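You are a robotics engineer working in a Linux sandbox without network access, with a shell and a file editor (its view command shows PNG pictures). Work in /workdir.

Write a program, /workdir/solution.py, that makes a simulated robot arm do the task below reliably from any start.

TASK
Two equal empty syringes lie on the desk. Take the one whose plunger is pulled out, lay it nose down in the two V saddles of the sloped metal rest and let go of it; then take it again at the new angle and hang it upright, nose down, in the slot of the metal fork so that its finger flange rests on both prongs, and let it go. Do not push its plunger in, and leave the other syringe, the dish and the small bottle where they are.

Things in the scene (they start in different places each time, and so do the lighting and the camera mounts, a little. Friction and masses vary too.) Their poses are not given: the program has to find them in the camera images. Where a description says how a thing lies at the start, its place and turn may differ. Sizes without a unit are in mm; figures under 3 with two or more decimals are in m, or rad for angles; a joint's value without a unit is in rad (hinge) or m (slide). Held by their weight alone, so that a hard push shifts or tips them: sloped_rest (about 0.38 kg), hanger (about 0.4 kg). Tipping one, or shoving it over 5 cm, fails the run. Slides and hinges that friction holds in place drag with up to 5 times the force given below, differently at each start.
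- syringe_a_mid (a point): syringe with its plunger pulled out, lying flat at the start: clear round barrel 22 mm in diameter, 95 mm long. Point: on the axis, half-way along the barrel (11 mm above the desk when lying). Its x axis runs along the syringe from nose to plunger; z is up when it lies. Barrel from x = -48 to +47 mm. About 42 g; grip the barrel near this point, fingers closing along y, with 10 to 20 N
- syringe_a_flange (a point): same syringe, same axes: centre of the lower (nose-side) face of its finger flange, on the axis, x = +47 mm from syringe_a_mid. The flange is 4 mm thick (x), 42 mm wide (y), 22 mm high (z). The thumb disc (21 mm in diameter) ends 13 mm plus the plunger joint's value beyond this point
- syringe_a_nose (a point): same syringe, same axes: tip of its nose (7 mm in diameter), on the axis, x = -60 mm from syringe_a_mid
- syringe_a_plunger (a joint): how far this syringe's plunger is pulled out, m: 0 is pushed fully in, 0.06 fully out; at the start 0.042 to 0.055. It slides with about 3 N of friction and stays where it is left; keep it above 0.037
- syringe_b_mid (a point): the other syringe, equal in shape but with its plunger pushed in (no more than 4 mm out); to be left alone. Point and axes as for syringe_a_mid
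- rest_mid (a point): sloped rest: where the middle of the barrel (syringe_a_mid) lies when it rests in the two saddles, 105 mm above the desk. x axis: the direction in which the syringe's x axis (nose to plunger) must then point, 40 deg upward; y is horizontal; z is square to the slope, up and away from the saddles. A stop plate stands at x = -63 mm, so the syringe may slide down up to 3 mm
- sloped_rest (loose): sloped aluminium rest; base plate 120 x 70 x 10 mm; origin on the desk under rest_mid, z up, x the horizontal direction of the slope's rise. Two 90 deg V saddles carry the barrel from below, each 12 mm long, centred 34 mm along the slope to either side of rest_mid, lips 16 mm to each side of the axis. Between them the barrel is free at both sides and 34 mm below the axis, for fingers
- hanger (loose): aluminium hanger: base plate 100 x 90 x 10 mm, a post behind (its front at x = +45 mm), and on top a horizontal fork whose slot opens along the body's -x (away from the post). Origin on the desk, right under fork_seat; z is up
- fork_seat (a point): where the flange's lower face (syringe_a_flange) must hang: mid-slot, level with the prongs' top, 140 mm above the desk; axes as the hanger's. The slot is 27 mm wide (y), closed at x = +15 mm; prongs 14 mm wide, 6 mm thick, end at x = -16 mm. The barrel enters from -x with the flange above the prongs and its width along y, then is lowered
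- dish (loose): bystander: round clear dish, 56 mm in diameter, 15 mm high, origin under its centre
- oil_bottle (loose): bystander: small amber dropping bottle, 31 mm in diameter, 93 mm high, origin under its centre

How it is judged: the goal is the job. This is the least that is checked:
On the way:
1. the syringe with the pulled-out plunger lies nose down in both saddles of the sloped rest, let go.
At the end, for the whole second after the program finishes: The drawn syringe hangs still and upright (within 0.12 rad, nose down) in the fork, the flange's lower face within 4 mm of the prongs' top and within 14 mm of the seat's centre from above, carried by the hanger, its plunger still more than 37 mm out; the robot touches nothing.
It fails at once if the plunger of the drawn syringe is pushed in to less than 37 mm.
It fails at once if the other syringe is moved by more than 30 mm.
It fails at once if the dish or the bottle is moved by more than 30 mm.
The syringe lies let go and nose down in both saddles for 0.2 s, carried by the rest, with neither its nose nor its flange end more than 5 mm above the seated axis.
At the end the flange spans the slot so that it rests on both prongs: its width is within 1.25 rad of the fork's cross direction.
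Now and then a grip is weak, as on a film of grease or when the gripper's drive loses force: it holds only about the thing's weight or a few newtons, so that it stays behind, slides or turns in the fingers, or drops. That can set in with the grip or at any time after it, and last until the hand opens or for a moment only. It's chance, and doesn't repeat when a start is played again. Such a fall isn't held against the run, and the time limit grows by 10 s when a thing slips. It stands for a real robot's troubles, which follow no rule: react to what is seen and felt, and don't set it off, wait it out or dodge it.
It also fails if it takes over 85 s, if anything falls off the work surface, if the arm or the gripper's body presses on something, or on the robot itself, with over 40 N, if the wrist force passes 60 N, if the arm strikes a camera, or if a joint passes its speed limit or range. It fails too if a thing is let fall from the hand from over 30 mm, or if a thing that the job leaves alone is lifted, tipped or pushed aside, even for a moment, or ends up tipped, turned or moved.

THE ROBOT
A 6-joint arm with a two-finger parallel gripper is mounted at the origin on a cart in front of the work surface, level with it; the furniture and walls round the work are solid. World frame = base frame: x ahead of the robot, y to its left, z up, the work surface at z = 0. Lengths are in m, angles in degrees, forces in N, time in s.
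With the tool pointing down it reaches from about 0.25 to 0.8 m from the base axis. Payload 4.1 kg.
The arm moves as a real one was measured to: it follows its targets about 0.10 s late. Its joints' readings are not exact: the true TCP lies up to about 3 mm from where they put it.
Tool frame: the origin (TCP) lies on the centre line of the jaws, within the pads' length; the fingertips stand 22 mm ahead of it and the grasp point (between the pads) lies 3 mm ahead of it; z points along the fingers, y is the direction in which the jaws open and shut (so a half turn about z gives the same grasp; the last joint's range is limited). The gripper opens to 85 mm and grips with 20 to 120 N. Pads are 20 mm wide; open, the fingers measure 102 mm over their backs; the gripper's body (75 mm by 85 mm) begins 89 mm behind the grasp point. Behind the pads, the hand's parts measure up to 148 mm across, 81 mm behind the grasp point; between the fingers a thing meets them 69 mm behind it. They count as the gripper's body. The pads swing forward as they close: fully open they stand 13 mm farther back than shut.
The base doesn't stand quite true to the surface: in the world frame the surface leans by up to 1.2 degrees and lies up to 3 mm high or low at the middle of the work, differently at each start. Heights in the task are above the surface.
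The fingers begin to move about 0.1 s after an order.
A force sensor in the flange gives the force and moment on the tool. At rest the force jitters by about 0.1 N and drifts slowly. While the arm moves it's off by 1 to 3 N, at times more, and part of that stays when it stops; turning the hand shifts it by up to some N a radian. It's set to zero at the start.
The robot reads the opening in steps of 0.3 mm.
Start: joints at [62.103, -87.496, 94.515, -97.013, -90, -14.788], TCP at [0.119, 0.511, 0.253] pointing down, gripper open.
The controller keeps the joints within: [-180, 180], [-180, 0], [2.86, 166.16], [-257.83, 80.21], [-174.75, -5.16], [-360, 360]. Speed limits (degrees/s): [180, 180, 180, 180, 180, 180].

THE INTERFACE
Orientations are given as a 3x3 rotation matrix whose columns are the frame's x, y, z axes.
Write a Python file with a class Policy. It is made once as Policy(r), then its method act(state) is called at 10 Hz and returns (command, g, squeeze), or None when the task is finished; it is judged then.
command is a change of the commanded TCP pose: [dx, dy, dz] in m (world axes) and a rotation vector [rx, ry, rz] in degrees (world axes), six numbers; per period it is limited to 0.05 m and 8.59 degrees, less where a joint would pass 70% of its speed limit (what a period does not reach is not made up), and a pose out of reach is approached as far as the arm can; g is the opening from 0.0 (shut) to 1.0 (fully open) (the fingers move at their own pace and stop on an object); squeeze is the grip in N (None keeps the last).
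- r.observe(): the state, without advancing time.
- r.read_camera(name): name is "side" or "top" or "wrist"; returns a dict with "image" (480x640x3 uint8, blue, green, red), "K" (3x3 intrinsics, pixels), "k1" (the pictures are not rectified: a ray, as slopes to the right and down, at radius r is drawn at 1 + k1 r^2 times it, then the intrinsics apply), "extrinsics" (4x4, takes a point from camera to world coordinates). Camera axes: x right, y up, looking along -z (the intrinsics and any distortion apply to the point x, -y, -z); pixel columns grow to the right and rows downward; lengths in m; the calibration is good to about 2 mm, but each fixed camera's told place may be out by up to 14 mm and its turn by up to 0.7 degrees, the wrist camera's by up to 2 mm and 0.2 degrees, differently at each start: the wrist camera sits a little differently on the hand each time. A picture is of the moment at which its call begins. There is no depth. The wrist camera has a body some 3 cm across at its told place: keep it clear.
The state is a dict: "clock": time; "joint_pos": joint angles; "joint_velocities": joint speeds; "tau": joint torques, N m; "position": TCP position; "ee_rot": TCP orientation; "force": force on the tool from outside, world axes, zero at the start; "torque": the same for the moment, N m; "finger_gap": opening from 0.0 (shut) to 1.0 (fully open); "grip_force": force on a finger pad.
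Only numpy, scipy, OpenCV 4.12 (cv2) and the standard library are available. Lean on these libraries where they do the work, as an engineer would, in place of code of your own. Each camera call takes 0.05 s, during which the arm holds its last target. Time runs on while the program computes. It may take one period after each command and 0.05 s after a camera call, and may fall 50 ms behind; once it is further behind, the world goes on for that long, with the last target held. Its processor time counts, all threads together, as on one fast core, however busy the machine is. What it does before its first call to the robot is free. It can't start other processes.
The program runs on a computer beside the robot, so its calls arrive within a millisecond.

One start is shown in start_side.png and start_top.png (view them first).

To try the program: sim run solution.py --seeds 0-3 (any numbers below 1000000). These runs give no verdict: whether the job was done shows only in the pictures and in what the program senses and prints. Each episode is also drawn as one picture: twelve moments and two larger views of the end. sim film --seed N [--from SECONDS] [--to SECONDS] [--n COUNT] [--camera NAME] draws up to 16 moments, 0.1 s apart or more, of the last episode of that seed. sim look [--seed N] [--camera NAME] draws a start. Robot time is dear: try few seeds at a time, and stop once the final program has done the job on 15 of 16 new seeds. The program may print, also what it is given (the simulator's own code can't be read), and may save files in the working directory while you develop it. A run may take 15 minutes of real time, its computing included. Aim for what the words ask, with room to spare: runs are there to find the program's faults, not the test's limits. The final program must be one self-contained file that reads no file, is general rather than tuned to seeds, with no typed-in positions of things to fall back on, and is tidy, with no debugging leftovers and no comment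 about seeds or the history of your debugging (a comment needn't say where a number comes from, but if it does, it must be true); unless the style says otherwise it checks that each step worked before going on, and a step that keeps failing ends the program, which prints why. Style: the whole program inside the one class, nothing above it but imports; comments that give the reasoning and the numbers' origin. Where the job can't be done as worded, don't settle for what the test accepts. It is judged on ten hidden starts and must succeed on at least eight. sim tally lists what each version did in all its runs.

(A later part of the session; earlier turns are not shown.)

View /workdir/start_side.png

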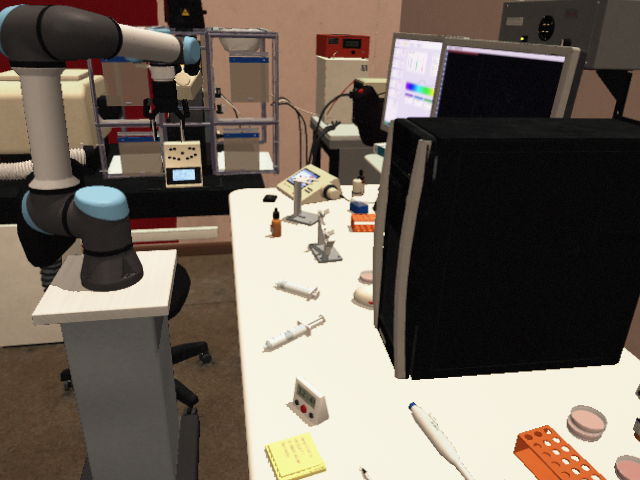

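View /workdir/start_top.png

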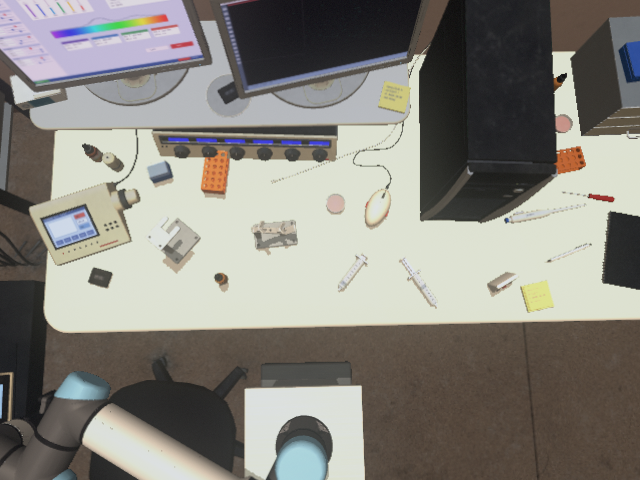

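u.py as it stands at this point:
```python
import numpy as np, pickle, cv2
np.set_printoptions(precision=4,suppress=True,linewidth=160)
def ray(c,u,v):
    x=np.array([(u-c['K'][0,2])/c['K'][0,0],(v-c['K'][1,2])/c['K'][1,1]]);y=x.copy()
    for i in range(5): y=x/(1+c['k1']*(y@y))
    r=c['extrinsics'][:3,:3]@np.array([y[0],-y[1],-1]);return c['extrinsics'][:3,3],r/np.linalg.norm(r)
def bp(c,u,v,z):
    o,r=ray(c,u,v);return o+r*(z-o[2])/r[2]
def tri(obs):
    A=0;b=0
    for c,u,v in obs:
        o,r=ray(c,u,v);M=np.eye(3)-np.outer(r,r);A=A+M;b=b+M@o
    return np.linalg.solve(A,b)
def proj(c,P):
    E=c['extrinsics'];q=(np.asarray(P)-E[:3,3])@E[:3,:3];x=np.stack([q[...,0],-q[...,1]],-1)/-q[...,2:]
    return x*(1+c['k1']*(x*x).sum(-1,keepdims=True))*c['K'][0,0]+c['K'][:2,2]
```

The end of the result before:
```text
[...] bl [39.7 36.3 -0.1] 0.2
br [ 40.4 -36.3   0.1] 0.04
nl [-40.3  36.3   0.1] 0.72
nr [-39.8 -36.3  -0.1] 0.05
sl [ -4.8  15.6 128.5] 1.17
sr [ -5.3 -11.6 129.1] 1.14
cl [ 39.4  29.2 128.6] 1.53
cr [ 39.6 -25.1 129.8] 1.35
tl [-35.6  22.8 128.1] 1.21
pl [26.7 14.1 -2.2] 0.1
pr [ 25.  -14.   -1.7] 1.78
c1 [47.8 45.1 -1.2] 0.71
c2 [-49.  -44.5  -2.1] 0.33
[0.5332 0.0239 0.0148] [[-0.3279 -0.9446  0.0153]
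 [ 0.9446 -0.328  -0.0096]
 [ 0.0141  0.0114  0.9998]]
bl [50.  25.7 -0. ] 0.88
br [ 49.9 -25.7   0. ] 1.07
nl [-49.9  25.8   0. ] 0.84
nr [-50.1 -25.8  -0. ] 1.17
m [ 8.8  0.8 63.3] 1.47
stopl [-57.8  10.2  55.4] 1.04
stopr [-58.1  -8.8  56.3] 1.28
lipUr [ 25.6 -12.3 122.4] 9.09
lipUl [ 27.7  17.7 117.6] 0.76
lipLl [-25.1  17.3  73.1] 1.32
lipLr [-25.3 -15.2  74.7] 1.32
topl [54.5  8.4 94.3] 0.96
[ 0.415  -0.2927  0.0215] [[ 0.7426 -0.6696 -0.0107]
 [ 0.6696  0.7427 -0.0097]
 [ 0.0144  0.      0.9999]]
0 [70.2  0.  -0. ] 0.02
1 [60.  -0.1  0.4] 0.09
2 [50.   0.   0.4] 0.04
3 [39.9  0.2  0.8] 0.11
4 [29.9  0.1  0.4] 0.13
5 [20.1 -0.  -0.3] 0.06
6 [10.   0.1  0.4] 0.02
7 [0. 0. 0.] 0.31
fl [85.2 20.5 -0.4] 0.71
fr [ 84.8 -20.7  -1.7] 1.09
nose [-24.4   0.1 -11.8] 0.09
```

```bash
cd /workdir; python3 -c "
from u import *
d=pickle.load(open('data/p0.pkl','rb'))
cv2.imwrite('m.png',cv2.convertScaleAbs(cv2.resize(np.vstack([d['top']['image'][:330],d['side']['image'][:400]]),None,fx=2,fy=2,interpolation=cv2.INTER_CUBIC),alpha=1.3,beta=15))
"
```

View /workdir/m.png

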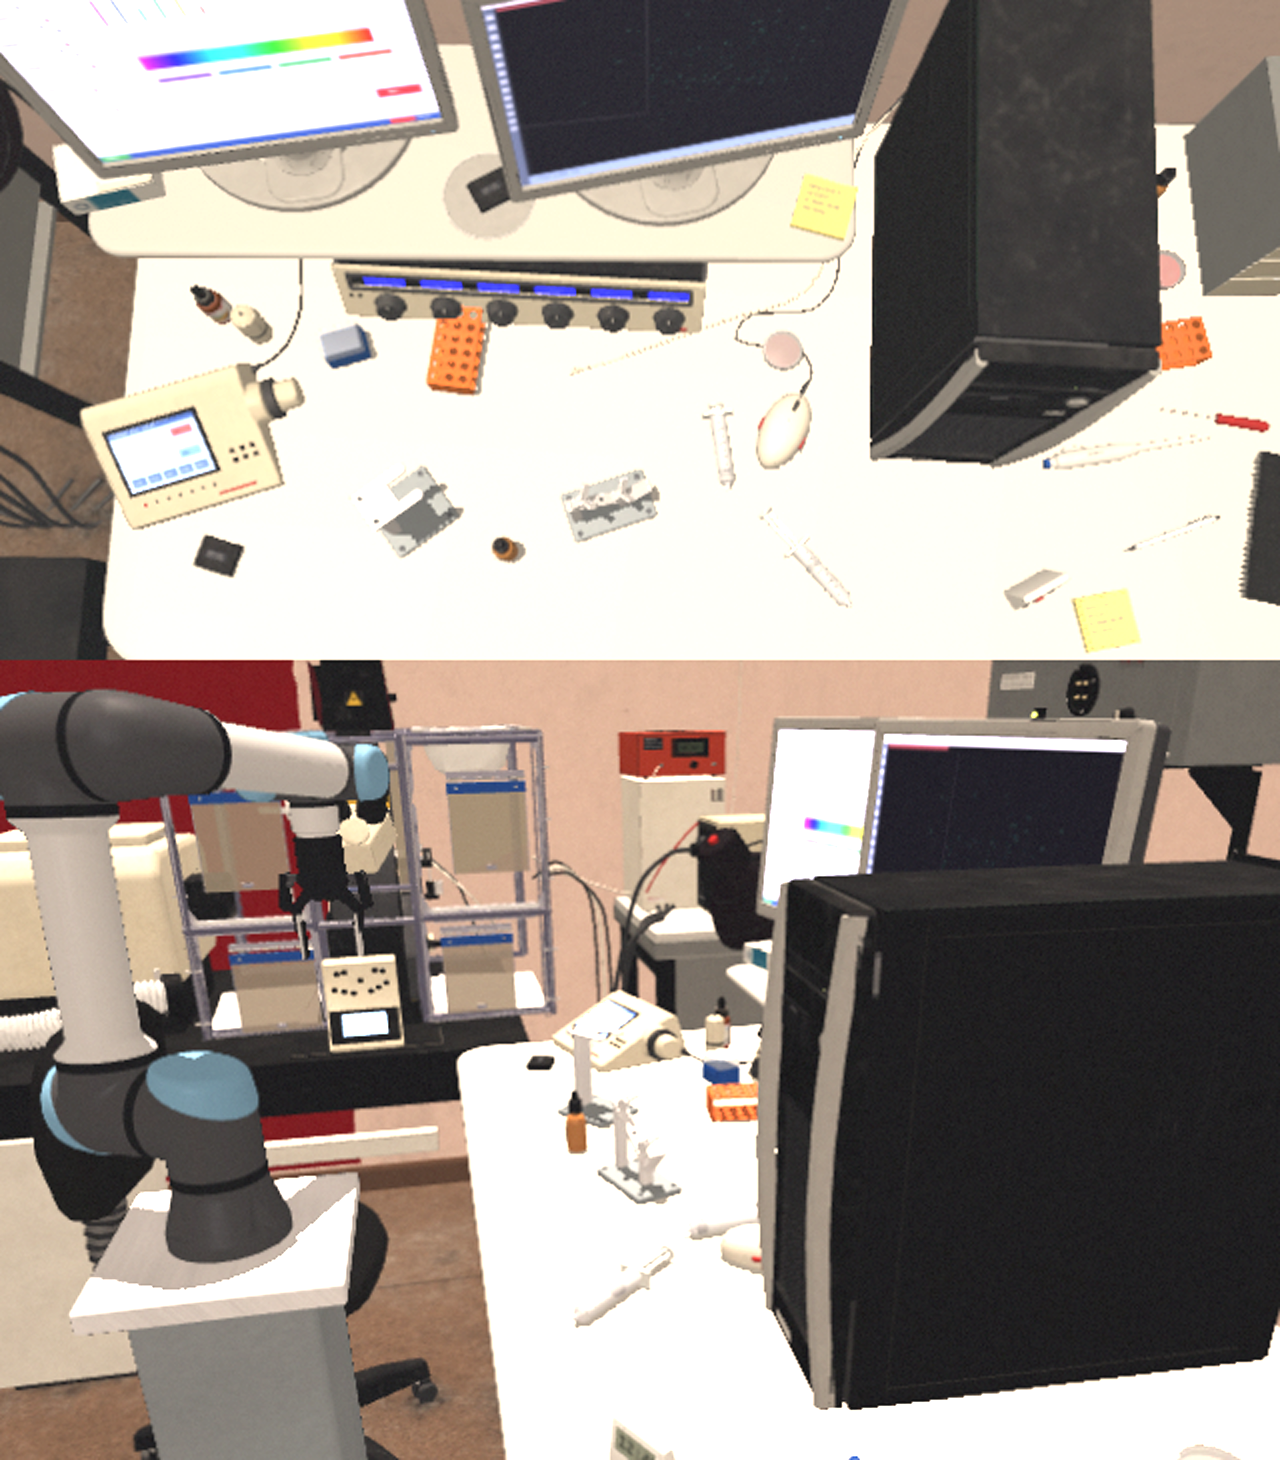

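```bash
cd /workdir; cat > g2.py <<'E'
from u import *
d=pickle.load(open('data/p0.pkl','rb'));t,s=d['top'],d['side']
def T(a,b): return tri([(t,a[0]/2,a[1]/2),(s,b[0]/2,b[1]/2-330)])
print('pc top',T((976,345),(790,881)),T((1158,348),(868,912)),'bottom',T((872,456),(768,1305)),T((995,462),(825,1405)))
print('mon',T((102,172),(757,915)), 'shelf',T((92,235),(728,975)), bp(t,255,98,.2),bp(t,430,68,.2),bp(t,300,130,.12))
print('hanger top cam',bp(t,205,255,.01),'rest',bp(t,305,252,.01))
L=pickle.load(open('data/pb.pkl','rb'))
print('pc wrist',bp(L[6],435,402,0))
exec(open('g.py').read().split('def T')[0])
from scipy.optimize import least_squares
from scipy.spatial.transform import Rotation as Rot
import re
src=open('g.py').read()
def T(*o): return [px(*a) for a in o]
Hs=[eval(m) for m in re.findall(r'H=(dict\(.*?\)\))\)\n'.replace(r'\)\))\)',r'\)\)\))'),src,re.S)]
del Hs[1]['lipUr']
fix=[dict(bl=(60,36,11.2),br=(60,-36,11.2),nl=(-20,36,11.2),nr=(-20,-36,11.2)),dict(bl=(50,26,11.2),br=(50,-26,11.2),nl=(-50,26,11.2),nr=(-50,-26,11.2))]
free=[(i,k) for i in (0,1) for k in Hs[i] if k not in fix[i]]
def f(x):
    r=[]
    for i in (0,1):
        R=Rot.from_rotvec(x[6*i+3:6*i+6]).as_matrix()
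        for k,ob in Hs[i].items():
            P=np.array(fix[i][k]) if k in fix[i] else x[18+3*free.index((i,k)):][:3]
            for c,u,v in ob:
                D=np.eye(4);D[:3,3]=x[12:15]*1e-3;D[:3,:3]=Rot.from_rotvec(x[15:18],degrees=True).as_matrix()
                r+=list(proj(dict(c,extrinsics=c['extrinsics']@D),R@P*1e-3+x[6*i:6*i+3])-(u,v))
    return np.r_[r,x[12:15]/2*.5,x[15:18]/.2*.5]
x=np.r_[.53,.28,0,0,0,2.2,.533,.024,0,0,0,1.9,np.zeros(6),np.tile([0,0,80],len(free))]
r=least_squares(f,x,x_scale='jac');x=r.x;print(x[:18],np.sqrt(np.mean(r.fun**2)))
for i in (0,1): print(Rot.from_rotvec(x[6*i+3:6*i+6]).as_matrix()[:,2])
for j,k in enumerate(free): print(k,x[18+3*j:][:3].round(1))
E
python3 g2.py
```

```text
pc top [ 0.618  -0.3491  0.4572] [ 0.6156 -0.5239  0.4571] bottom [ 0.602  -0.3475  0.0149] [ 0.5962 -0.5198  0.0124]
mon [0.9076 0.6372 0.2487] shelf [0.8788 0.7183 0.1175] [0.9116 0.1405 0.2   ] [ 0.9902 -0.3088  0.2   ] [0.8578 0.0288 0.12  ]
hanger top cam [0.5355 0.2988 0.01  ] rest [0.5427 0.0187 0.01  ]
pc wrist [ 0.6101 -0.4037  0.    ]
[ 0.5346  0.2818  0.0063  0.001  -0.0103  2.2206  0.5331  0.0235  0.0034  0.0183  0.0111  1.9083 -0.0063  1.6605 -0.0308 -0.3946 -0.009   0.1939] 0.5626935081949078
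[-0.003  -0.0078  1.    ]
[ 0.0183 -0.0013  0.9998]
(0, 'fl') [ 51.4  18.2 142.5]
(0, 'fr') [ 51.4 -17.5 142.6]
(0, 'sl') [ 15.4  13.7 140.1]
(0, 'sr') [ 14.9 -13.5 140.4]
(0, 'cl') [ 59.6  27.2 140.3]
(0, 'cr') [ 59.6 -27.  140.8]
(0, 'tl') [-15.4  20.8 140. ]
(0, 'pl') [47.3 13.8  8.3]
(0, 'pr') [ 45.6 -14.4   8.3]
(0, 'c1') [68.5 44.8  9.7]
(0, 'c2') [-28.6 -44.8   7.7]
(1, 'm') [ 8.7  1.2 74.6]
(1, 'stopl') [-57.8  10.5  66.7]
(1, 'stopr') [-58.2  -8.4  67.6]
(1, 'lipUl') [ 27.5  18.4 128.9]
(1, 'lipLl') [-25.1  17.7  84. ]
(1, 'lipLr') [-25.2 -14.8  85.9]
(1, 'topl') [ 54.4   9.  105.6]
```

```bash
cd /workdir; cat > vis.py <<'E'
import itertools

import cv2
import numpy as np
from scipy.optimize import least_squares, minimize
from scipy.spatial.transform import Rotation


class Policy:
    EDGE, LINE, SPOT = range(3)
    WORK_AREA = (0.33, 0.76, -0.46, 0.50)

    def build_models(self):
        def run(a, b, step, kind=self.EDGE, weight=1.0, radius=0.0):
            a, b = np.array(a, float), np.array(b, float)
            length = np.linalg.norm(b - a)
            n = max(1, round(length / step))
            return [[*(a + (b - a) * (i + 0.5) / n), *((b - a) / length), kind, weight, radius]
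                    for i in range(n)]

        def outline(corners, z, step):
            return [row for a, b in zip(corners, corners[1:]) for row in run((*a, z), (*b, z), step)]

        def plate(x0, x1, y):
            return outline([(x0, y), (x1, y), (x1, -y), (x0, -y), (x0, y)], 10, 8)

        def screws(points):
            return [[*p, 1, 0, 0, self.SPOT, 4.0, 0] for p in points]

        def pack(rows):
            rows = np.array(rows, np.float32)
            return dict(point=rows[:, :3] / 1000, tangent=rows[:, 3:6], kind=rows[:, 6].astype(int),
                        weight=rows[:, 7] / rows[:, 7].sum(), radius=rows[:, 8] / 1000)

        hanger = (plate(-30, 70, 45)
                  + outline([(-9, 27.5), (59.5, 27.5), (59.5, -27.5), (-9, -27.5)], 140, 8)
                  + outline([(-9, 13.5), (15, 13.5), (15, -13.5), (-9, -13.5)], 140, 6)
                  + screws([(x, y, 11.2) for x in (-20, 60) for y in (-36, 36)])
                  + screws([(51.4, y, 142.5) for y in (-18, 18)]))
        rest = (plate(-55, 65, 35)
                + screws([(x, y, 11.2) for x in (-45, 55) for y in (-26, 26)] + [(13.7, 0, 74.6)]))
        body, rod = [], []
        for side in (-1, 1):
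            body += run((-47, 0, 0), (46, 0, 0), 7, radius=11 * side)
            body += run((-60, 0, 0), (-52, 0, 0), 4, radius=3.5 * side)
            for x in (47, 51):
                body += run((x, 9 * side, 11), (x, 21 * side, 11), 4)
            body += run((47, 21 * side, 11), (51, 21 * side, 11), 4)
            rod += run((56, 7 * side, 0), (98, 7 * side, 0), 5)
        ticks = []
        for i in range(8):
            half = 2 if i % 2 else 4
            ticks += run((10 * i - 36, -half, 11.2), (10 * i - 36, half, 11.2), 2, self.LINE, 1.5)
        return dict(hanger=pack(hanger), rest=pack(rest), body=pack(body), rod=pack(rod),
                    ticks=pack(ticks), syringe=pack(body + rod + ticks), outline=pack(body + rod))

    @staticmethod
    def project(view, points):
        camera = view["extrinsics"]
        q = (points - camera[:3, 3]) @ camera[:3, :3]
        slopes = q[..., :2] * (1, -1) / np.maximum(-q[..., 2:], 0.01)
        bend = 1 + view["k1"] * np.minimum((slopes ** 2).sum(-1, keepdims=True), 2)
        return slopes * bend * view["K"].diagonal()[:2] + view["K"][:2, 2]

    @staticmethod
    def features(image, spot_sigma):
        def blur(a, sigma):
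            return cv2.GaussianBlur(a, (0, 0), sigma)

        def derivative(a, dx, dy):
            return cv2.Sobel(a, -1, dx, dy, scale=1 / 8 if dx + dy == 1 else 1 / 4)

        def hessian(a, sigma):
            a = blur(a, sigma)
            xx, yy, xy = (derivative(a, *order) * sigma ** 2 for order in ((2, 0), (0, 2), (1, 1)))
            slope = cv2.magnitude(derivative(a, 1, 0), derivative(a, 0, 1)) * sigma
            return xx + yy, xx - yy, 2 * xy, slope

        colour = cv2.log(image.astype(np.float32) + 12)
        mean = np.full((1, 3), 1 / 3)
        grey = cv2.transform(colour, mean)
        colour = blur(colour, 0.7)
        gx, gy = derivative(colour, 1, 0), derivative(colour, 0, 1)
        a, b = cv2.transform(gx * gx - gy * gy, mean), cv2.transform(2 * gx * gy, mean)
        energy = cv2.magnitude(a, b)
        scale = 1 / (blur(energy, 1.5) + 0.5 * energy + 0.012 ** 2)
        maps = [a * scale, b * scale]
        trace, a, b, slope = hessian(grey, 0.9)
        split = cv2.magnitude(a, b) + 1e-6
        line = np.maximum((trace + split) / 2 - 0.7 * slope, 0) ** 2
        scale = line / (line + 0.015 ** 2) / split
        maps += [a * scale, b * scale]
        trace, a, b, slope = hessian(grey, spot_sigma)
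        spot = np.maximum((trace - cv2.magnitude(a, b)) / 2, 0)
        return maps + [spot / (spot + 0.05)]

    def scan(self, view, model, area, pixel, yaws, count, spot_sigma=1.0, lift=0.0):
        margin = int(0.11 / pixel)
        nx, ny = int((area[1] - area[0]) / pixel), int((area[3] - area[2]) / pixel)
        x, y = np.meshgrid(area[0] + pixel * np.arange(-margin, nx + margin),
                           area[2] + pixel * np.arange(-margin, ny + margin))
        heights = np.round(model["point"][:, 2], 2)
        layers = {}
        for z in np.unique(heights):
            uv = self.project(view, np.dstack([x, y, np.full_like(x, z + lift)])).astype(np.float32)
            flat = cv2.remap(view["image"], uv, None, cv2.INTER_LINEAR, borderMode=cv2.BORDER_REPLICATE)
            layers[z] = [cv2.GaussianBlur(m, (0, 0), 0.7) for m in self.features(flat, spot_sigma)]
        cache = {}
        best, best_yaw = np.full((ny, nx), -1, np.float32), np.zeros((ny, nx))
        points = model["point"][:, :2] + np.outer(model["radius"], (0, 1))
        normals = np.degrees(np.arctan2(model["tangent"][:, 1], model["tangent"][:, 0])) + 90
        for yaw in yaws:
            turn = Rotation.from_euler("z", yaw, degrees=True).as_matrix()[:2, :2]
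            cells = np.round(points @ turn.T / pixel).astype(int) + margin
            sectors = np.round((normals + yaw) / 10).astype(int) % 18
            total = np.zeros((ny, nx), np.float32)
            for (i, j), z, kind, sector, weight in zip(cells, heights, model["kind"], sectors, model["weight"]):
                key = z, kind, sector
                if key not in cache:
                    maps, angle = layers[z], np.radians(20 * sector)
                    cache[key] = maps[4] if kind == self.SPOT else cv2.addWeighted(
                        maps[2 * kind], np.cos(angle), maps[2 * kind + 1], np.sin(angle), 0)
                cv2.scaleAdd(cache[key][j:j + ny, i:i + nx], float(weight), total, total)
            best_yaw[total > best] = yaw
            np.maximum(best, total, out=best)
        found = []
        for _ in range(count):
            _, value, _, (i, j) = cv2.minMaxLoc(best)
            found.append((value, self.pose((area[0] + i * pixel, area[2] + j * pixel, lift), yaw=best_yaw[j, i])))
            cv2.circle(best, (i, j), int(0.03 / pixel), -1, -1)
        return found

    @staticmethod
    def pose(position=(0, 0, 0), yaw=0.0, pitch=0.0, roll=0.0):
        pose = np.eye(4)
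        pose[:3, :3] = Rotation.from_euler("ZYX", (yaw, pitch, roll), degrees=True).as_matrix()
        pose[:3, 3] = position
        return pose
E
cat > t1.py <<'E'
from u import *
import time,vis
cv2.setNumThreads(1)
p=vis.Policy();M=p.build_models()
d=pickle.load(open('data/p0.pkl','rb'))['top']
out=[]
for k in list(range(1,7))+list(range(8,32)):
    v=dict(d,image=cv2.imread(f'pics/look_{k}.png'));im=cv2.resize(v['image'],None,fx=1.5,fy=1.5);t=time.time();s=''
    for n,c,col in (('hanger',2,(0,0,255)),('rest',2,(255,0,0)),('outline',3,(0,160,0))):
        f=p.scan(v,M[n],p.WORK_AREA,.0025,range(0,360,5),c,lift=.011*(n=='outline'))
        s+=f' {n} '+' '.join(f'{a:.2f}' for a,_ in f)
        for i,(a,T) in enumerate(f[:c-1]):
            P=M[n]['point']+np.outer(M[n]['radius'],(0,1,0))
            for q in p.project(v,P@T[:3,:3].T+T[:3,3]): cv2.circle(im,tuple(np.int32(q*1.5)),1,col if i==0 else (255,0,255),-1)
    print(k,s,round(time.time()-t,2));out.append(im[240:480,180:750])
cv2.imwrite('m.png',np.vstack([np.hstack(out[i:i+3]) for i in range(0,30,3)]))
E
python3 t1.py
```

View /workdir/m.png

```text
1  hanger 0.41 0.31 rest 0.52 0.31 outline 0.46 0.43 0.41 0.25
2  hanger 0.42 0.30 rest 0.54 0.30 outline 0.46 0.44 0.40 0.23
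3  hanger 0.45 0.36 rest 0.50 0.35 outline 0.47 0.42 0.42 0.22
4  hanger 0.40 0.29 rest 0.39 0.37 outline 0.46 0.44 0.40 0.22
5  hanger 0.49 0.38 rest 0.55 0.38 outline 0.47 0.44 0.41 0.23
6  hanger 0.44 0.33 rest 0.47 0.31 outline 0.44 0.40 0.39 0.23
8  hanger 0.43 0.30 rest 0.42 0.28 outline 0.50 0.46 0.43 0.23
9  hanger 0.44 0.34 rest 0.45 0.36 outline 0.45 0.45 0.43 0.23
10  hanger 0.40 0.31 rest 0.53 0.39 outline 0.48 0.43 0.42 0.23
11  hanger 0.45 0.36 rest 0.46 0.35 outline 0.45 0.42 0.39 0.23
12  hanger 0.41 0.32 rest 0.42 0.34 outline 0.45 0.42 0.41 0.24
13  hanger 0.46 0.35 rest 0.41 0.33 outline 0.44 0.41 0.40 0.23
14  hanger 0.46 0.35 rest 0.49 0.34 outline 0.45 0.40 0.38 0.23
15  hanger 0.41 0.31 rest 0.51 0.37 outline 0.48 0.42 0.41 0.23
16  hanger 0.43 0.32 rest 0.43 0.37 outline 0.42 0.41 0.40 0.24
17  hanger 0.42 0.28 rest 0.45 0.35 outline 0.44 0.41 0.41 0.24
18  hanger 0.40 0.29 rest 0.38 0.27 outline 0.39 0.39 0.39 0.23
19  hanger 0.40 0.29 rest 0.50 0.33 outline 0.48 0.41 0.41 0.23
20  hanger 0.48 0.34 rest 0.50 0.35 outline 0.47 0.46 0.40 0.23
21  hanger 0.37 0.27 rest 0.47 0.32 outline 0.46 0.36 0.35 0.24
22  hanger 0.45 0.35 rest 0.54 0.38 outline 0.45 0.40 0.38 0.23
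23  hanger 0.41 0.27 rest 0.48 0.34 outline 0.47 0.45 0.41 0.24
24  hanger 0.44 0.31 rest 0.46 0.29 outline 0.44 0.41 0.41 0.23
25  hanger 0.41 0.31 rest 0.43 0.34 outline 0.48 0.43 0.38 0.24
26  hanger 0.35 0.30 rest 0.47 0.29 outline 0.43 0.42 0.38 0.22
27  hanger 0.41 0.32 rest 0.48 0.35 outline 0.42 0.41 0.40 0.23
28  hanger 0.47 0.34 rest 0.50 0.33 outline 0.48 0.47 0.42 0.23
29  hanger 0.48 0.33 rest 0.44 0.43 outline 0.49 0.42 0.42 0.23
30  hanger 0.45 0.31 rest 0.56 0.36 outline 0.44 0.42 0.41 0.22
31  hanger 0.43 0.32 rest 0.50 0.28 outline 0.43 0.43 0.42 0.23
```

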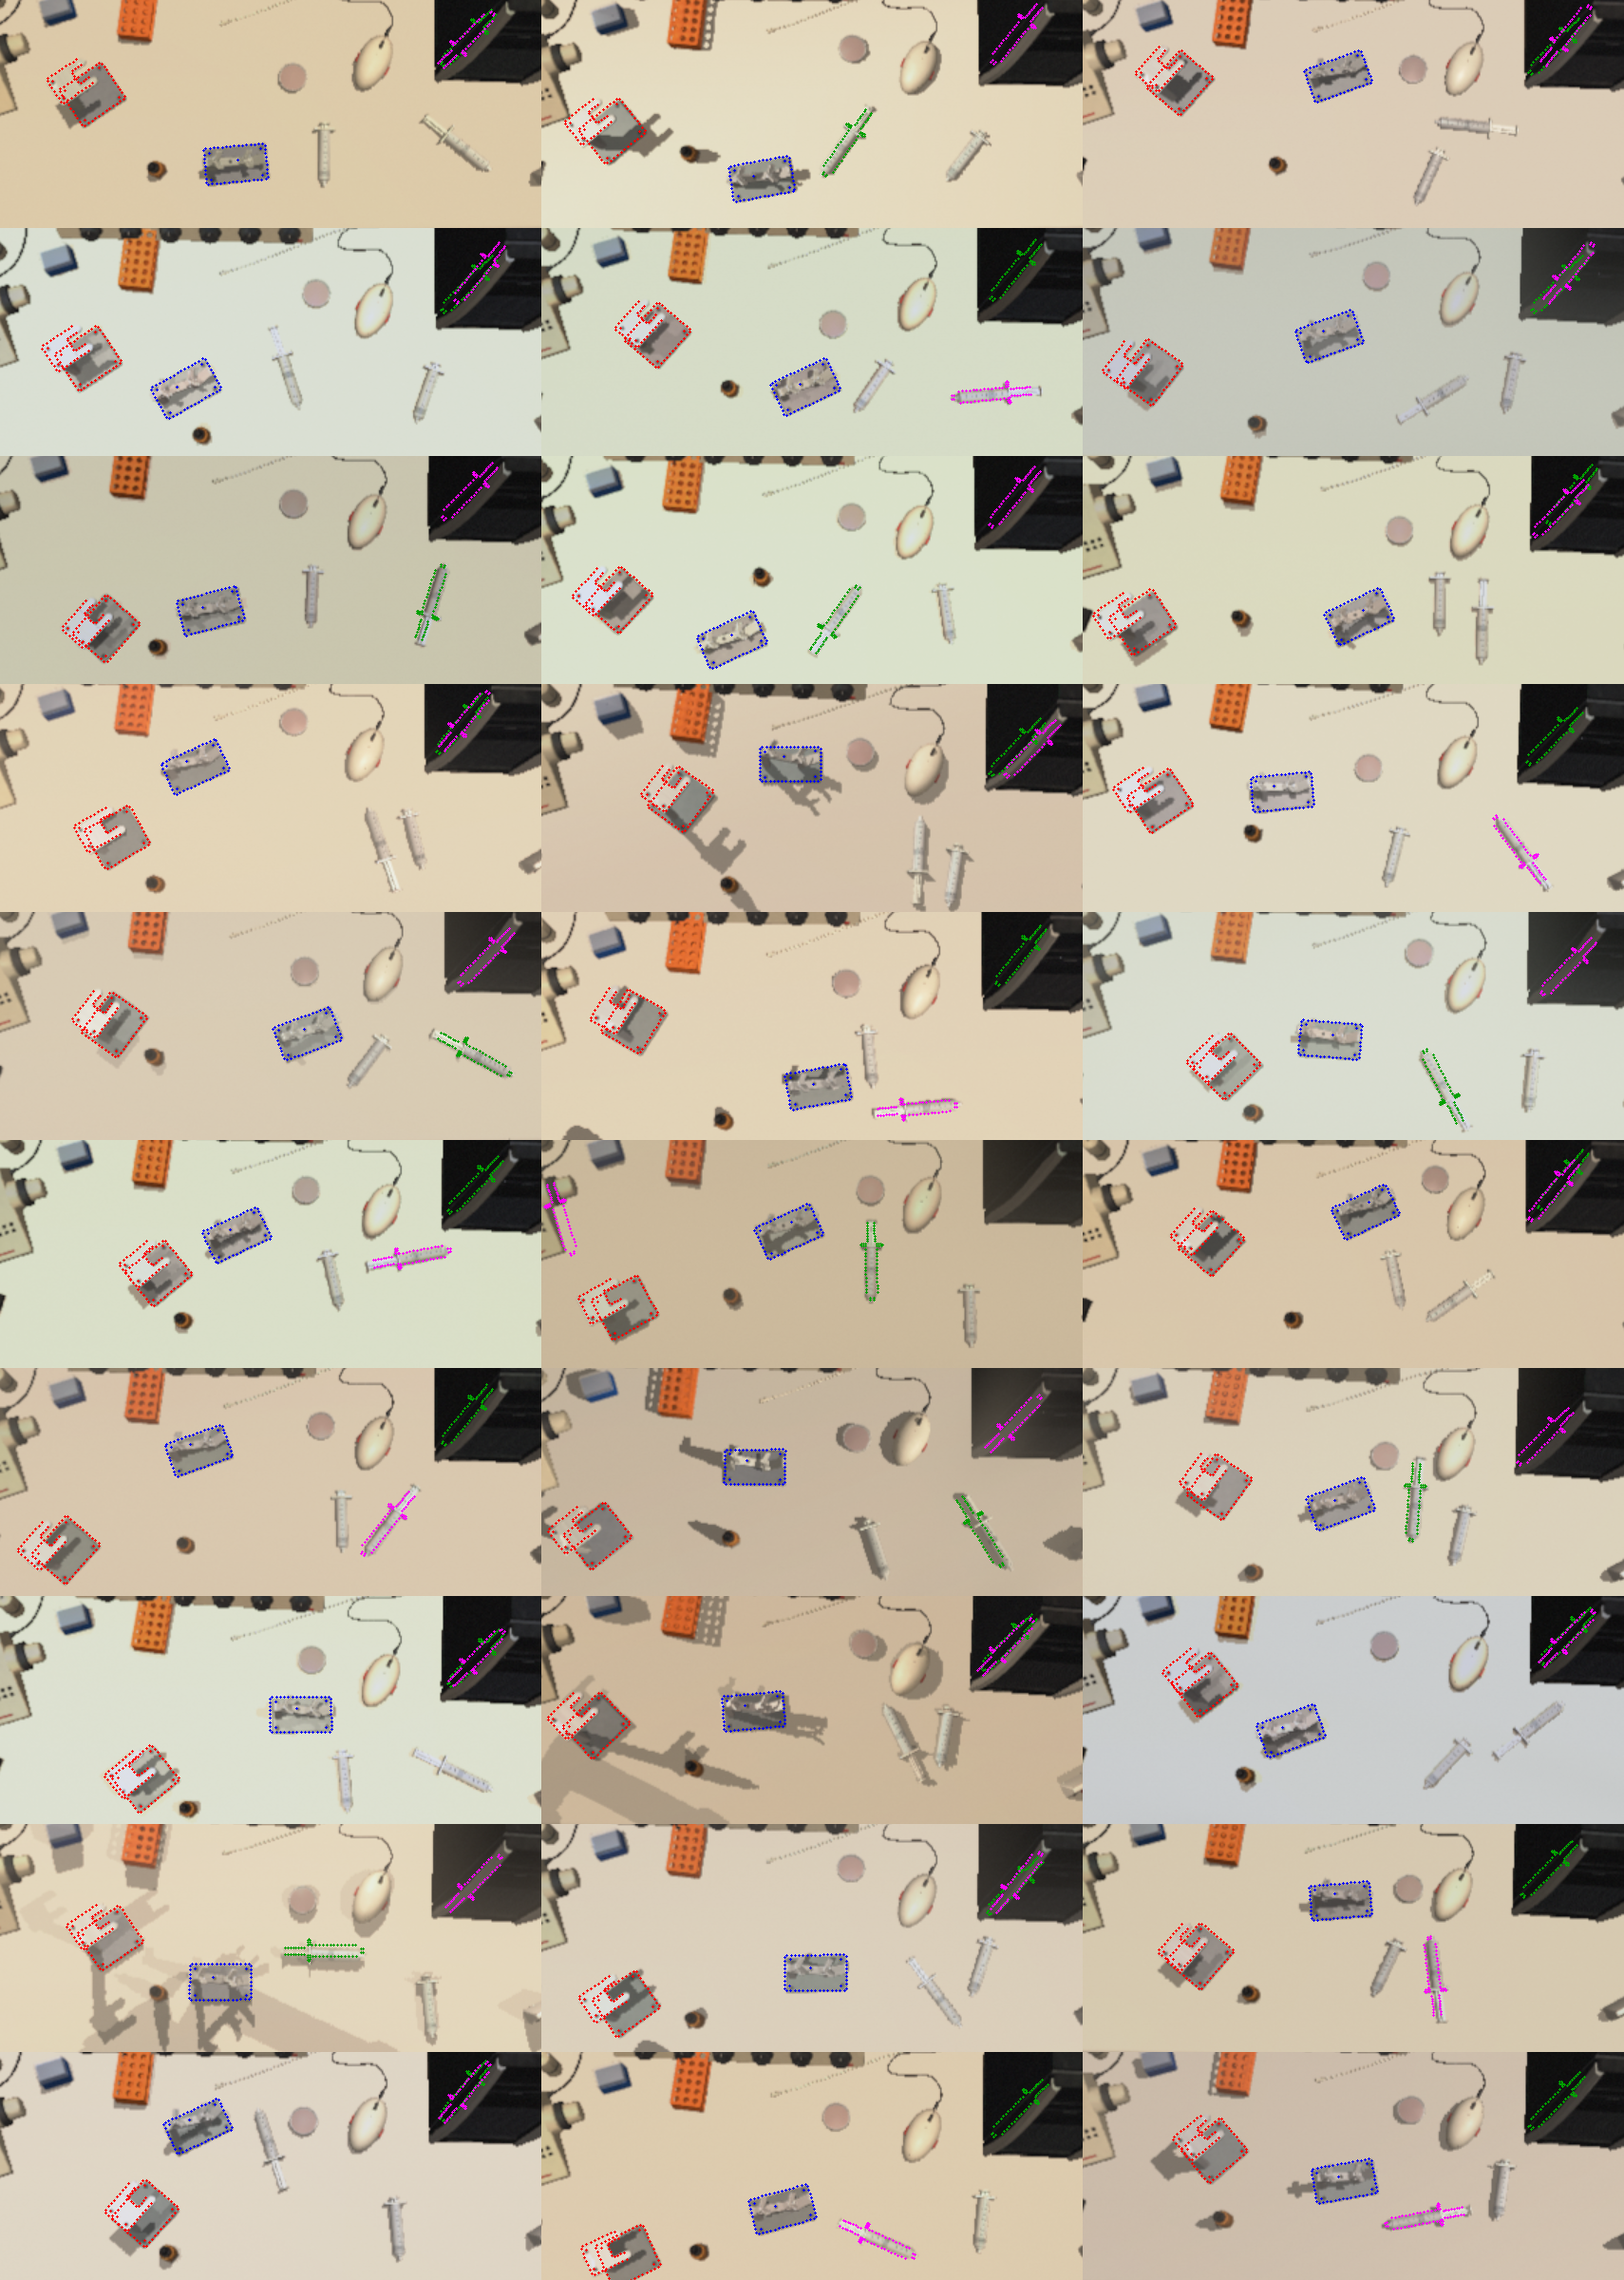

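```bash
cd /workdir; python3 - <<'E'
s=open('vis.py').read()
s=s.replace("""            layers[z] = [cv2.GaussianBlur(m, (0, 0), 0.7) for m in self.features(flat, spot_sigma)]
""","""            grey = cv2.cvtColor(flat, cv2.COLOR_BGR2GRAY)
            black = cv2.blur((grey < 0.33 * np.median(grey)).astype(np.float32), (int(0.03 / pixel),) * 2) > 0.15
            layers[z] = [cv2.GaussianBlur(m, (0, 0), 0.7) * ~(black & pale) for m in self.features(flat, spot_sigma)]
""").replace("lift=0.0):","lift=0.0, pale=False):")
s=s.replace("body, rod = [], []","body, rod, beyond = [], [], []").replace("""        ticks = []
""","""            beyond += run((-85, 0, 0), (-57, 0, 0), 7, weight=-1, radius=11 * side)
            beyond += run((120, 0, 0), (141, 0, 0), 7, weight=-1, radius=9 * side)
        ticks = []
""").replace("outline=pack(body + rod)","outline=pack(body + rod + beyond)").replace("rows[:, 7].sum()","rows[:, 7].clip(0).sum()")
open('vis.py','w').write(s)
s=open('t1.py').read()
s=s.replace("('hanger',2,(0,0,255)),('rest',2,(255,0,0)),('outline',3,(0,160,0))","('outline',3,(0,160,0)),").replace("lift=","pale=True,lift=")
open('t1.py','w').write(s)
E
python3 t1.py
```

View /workdir/m.png

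```text
Traceback (most recent call last):
  File "/workdir/t1.py", line 10, in <module>
    f=p.scan(v,M[n],p.WORK_AREA,.0025,range(0,360,5),c,pale=True,lift=.011*(n=='outline'))
  File "/workdir/vis.py", line 127, in scan
    cv2.scaleAdd(cache[key][j:j + ny, i:i + nx], float(weight), total, total)
    ~~~~~~~~~~~~^^^^^^^^^^^^^^^^^^^^^^^^^^^^^^^^^^^^^^^^^^^^^^^^^^^^^^^^^^^^^
cv2.error: OpenCV(4.12.0) /io/opencv/modules/core/src/matmul.dispatch.cpp:657: error: (-215:Assertion failed) src1.size == src2.size in function 'scaleAdd'
```

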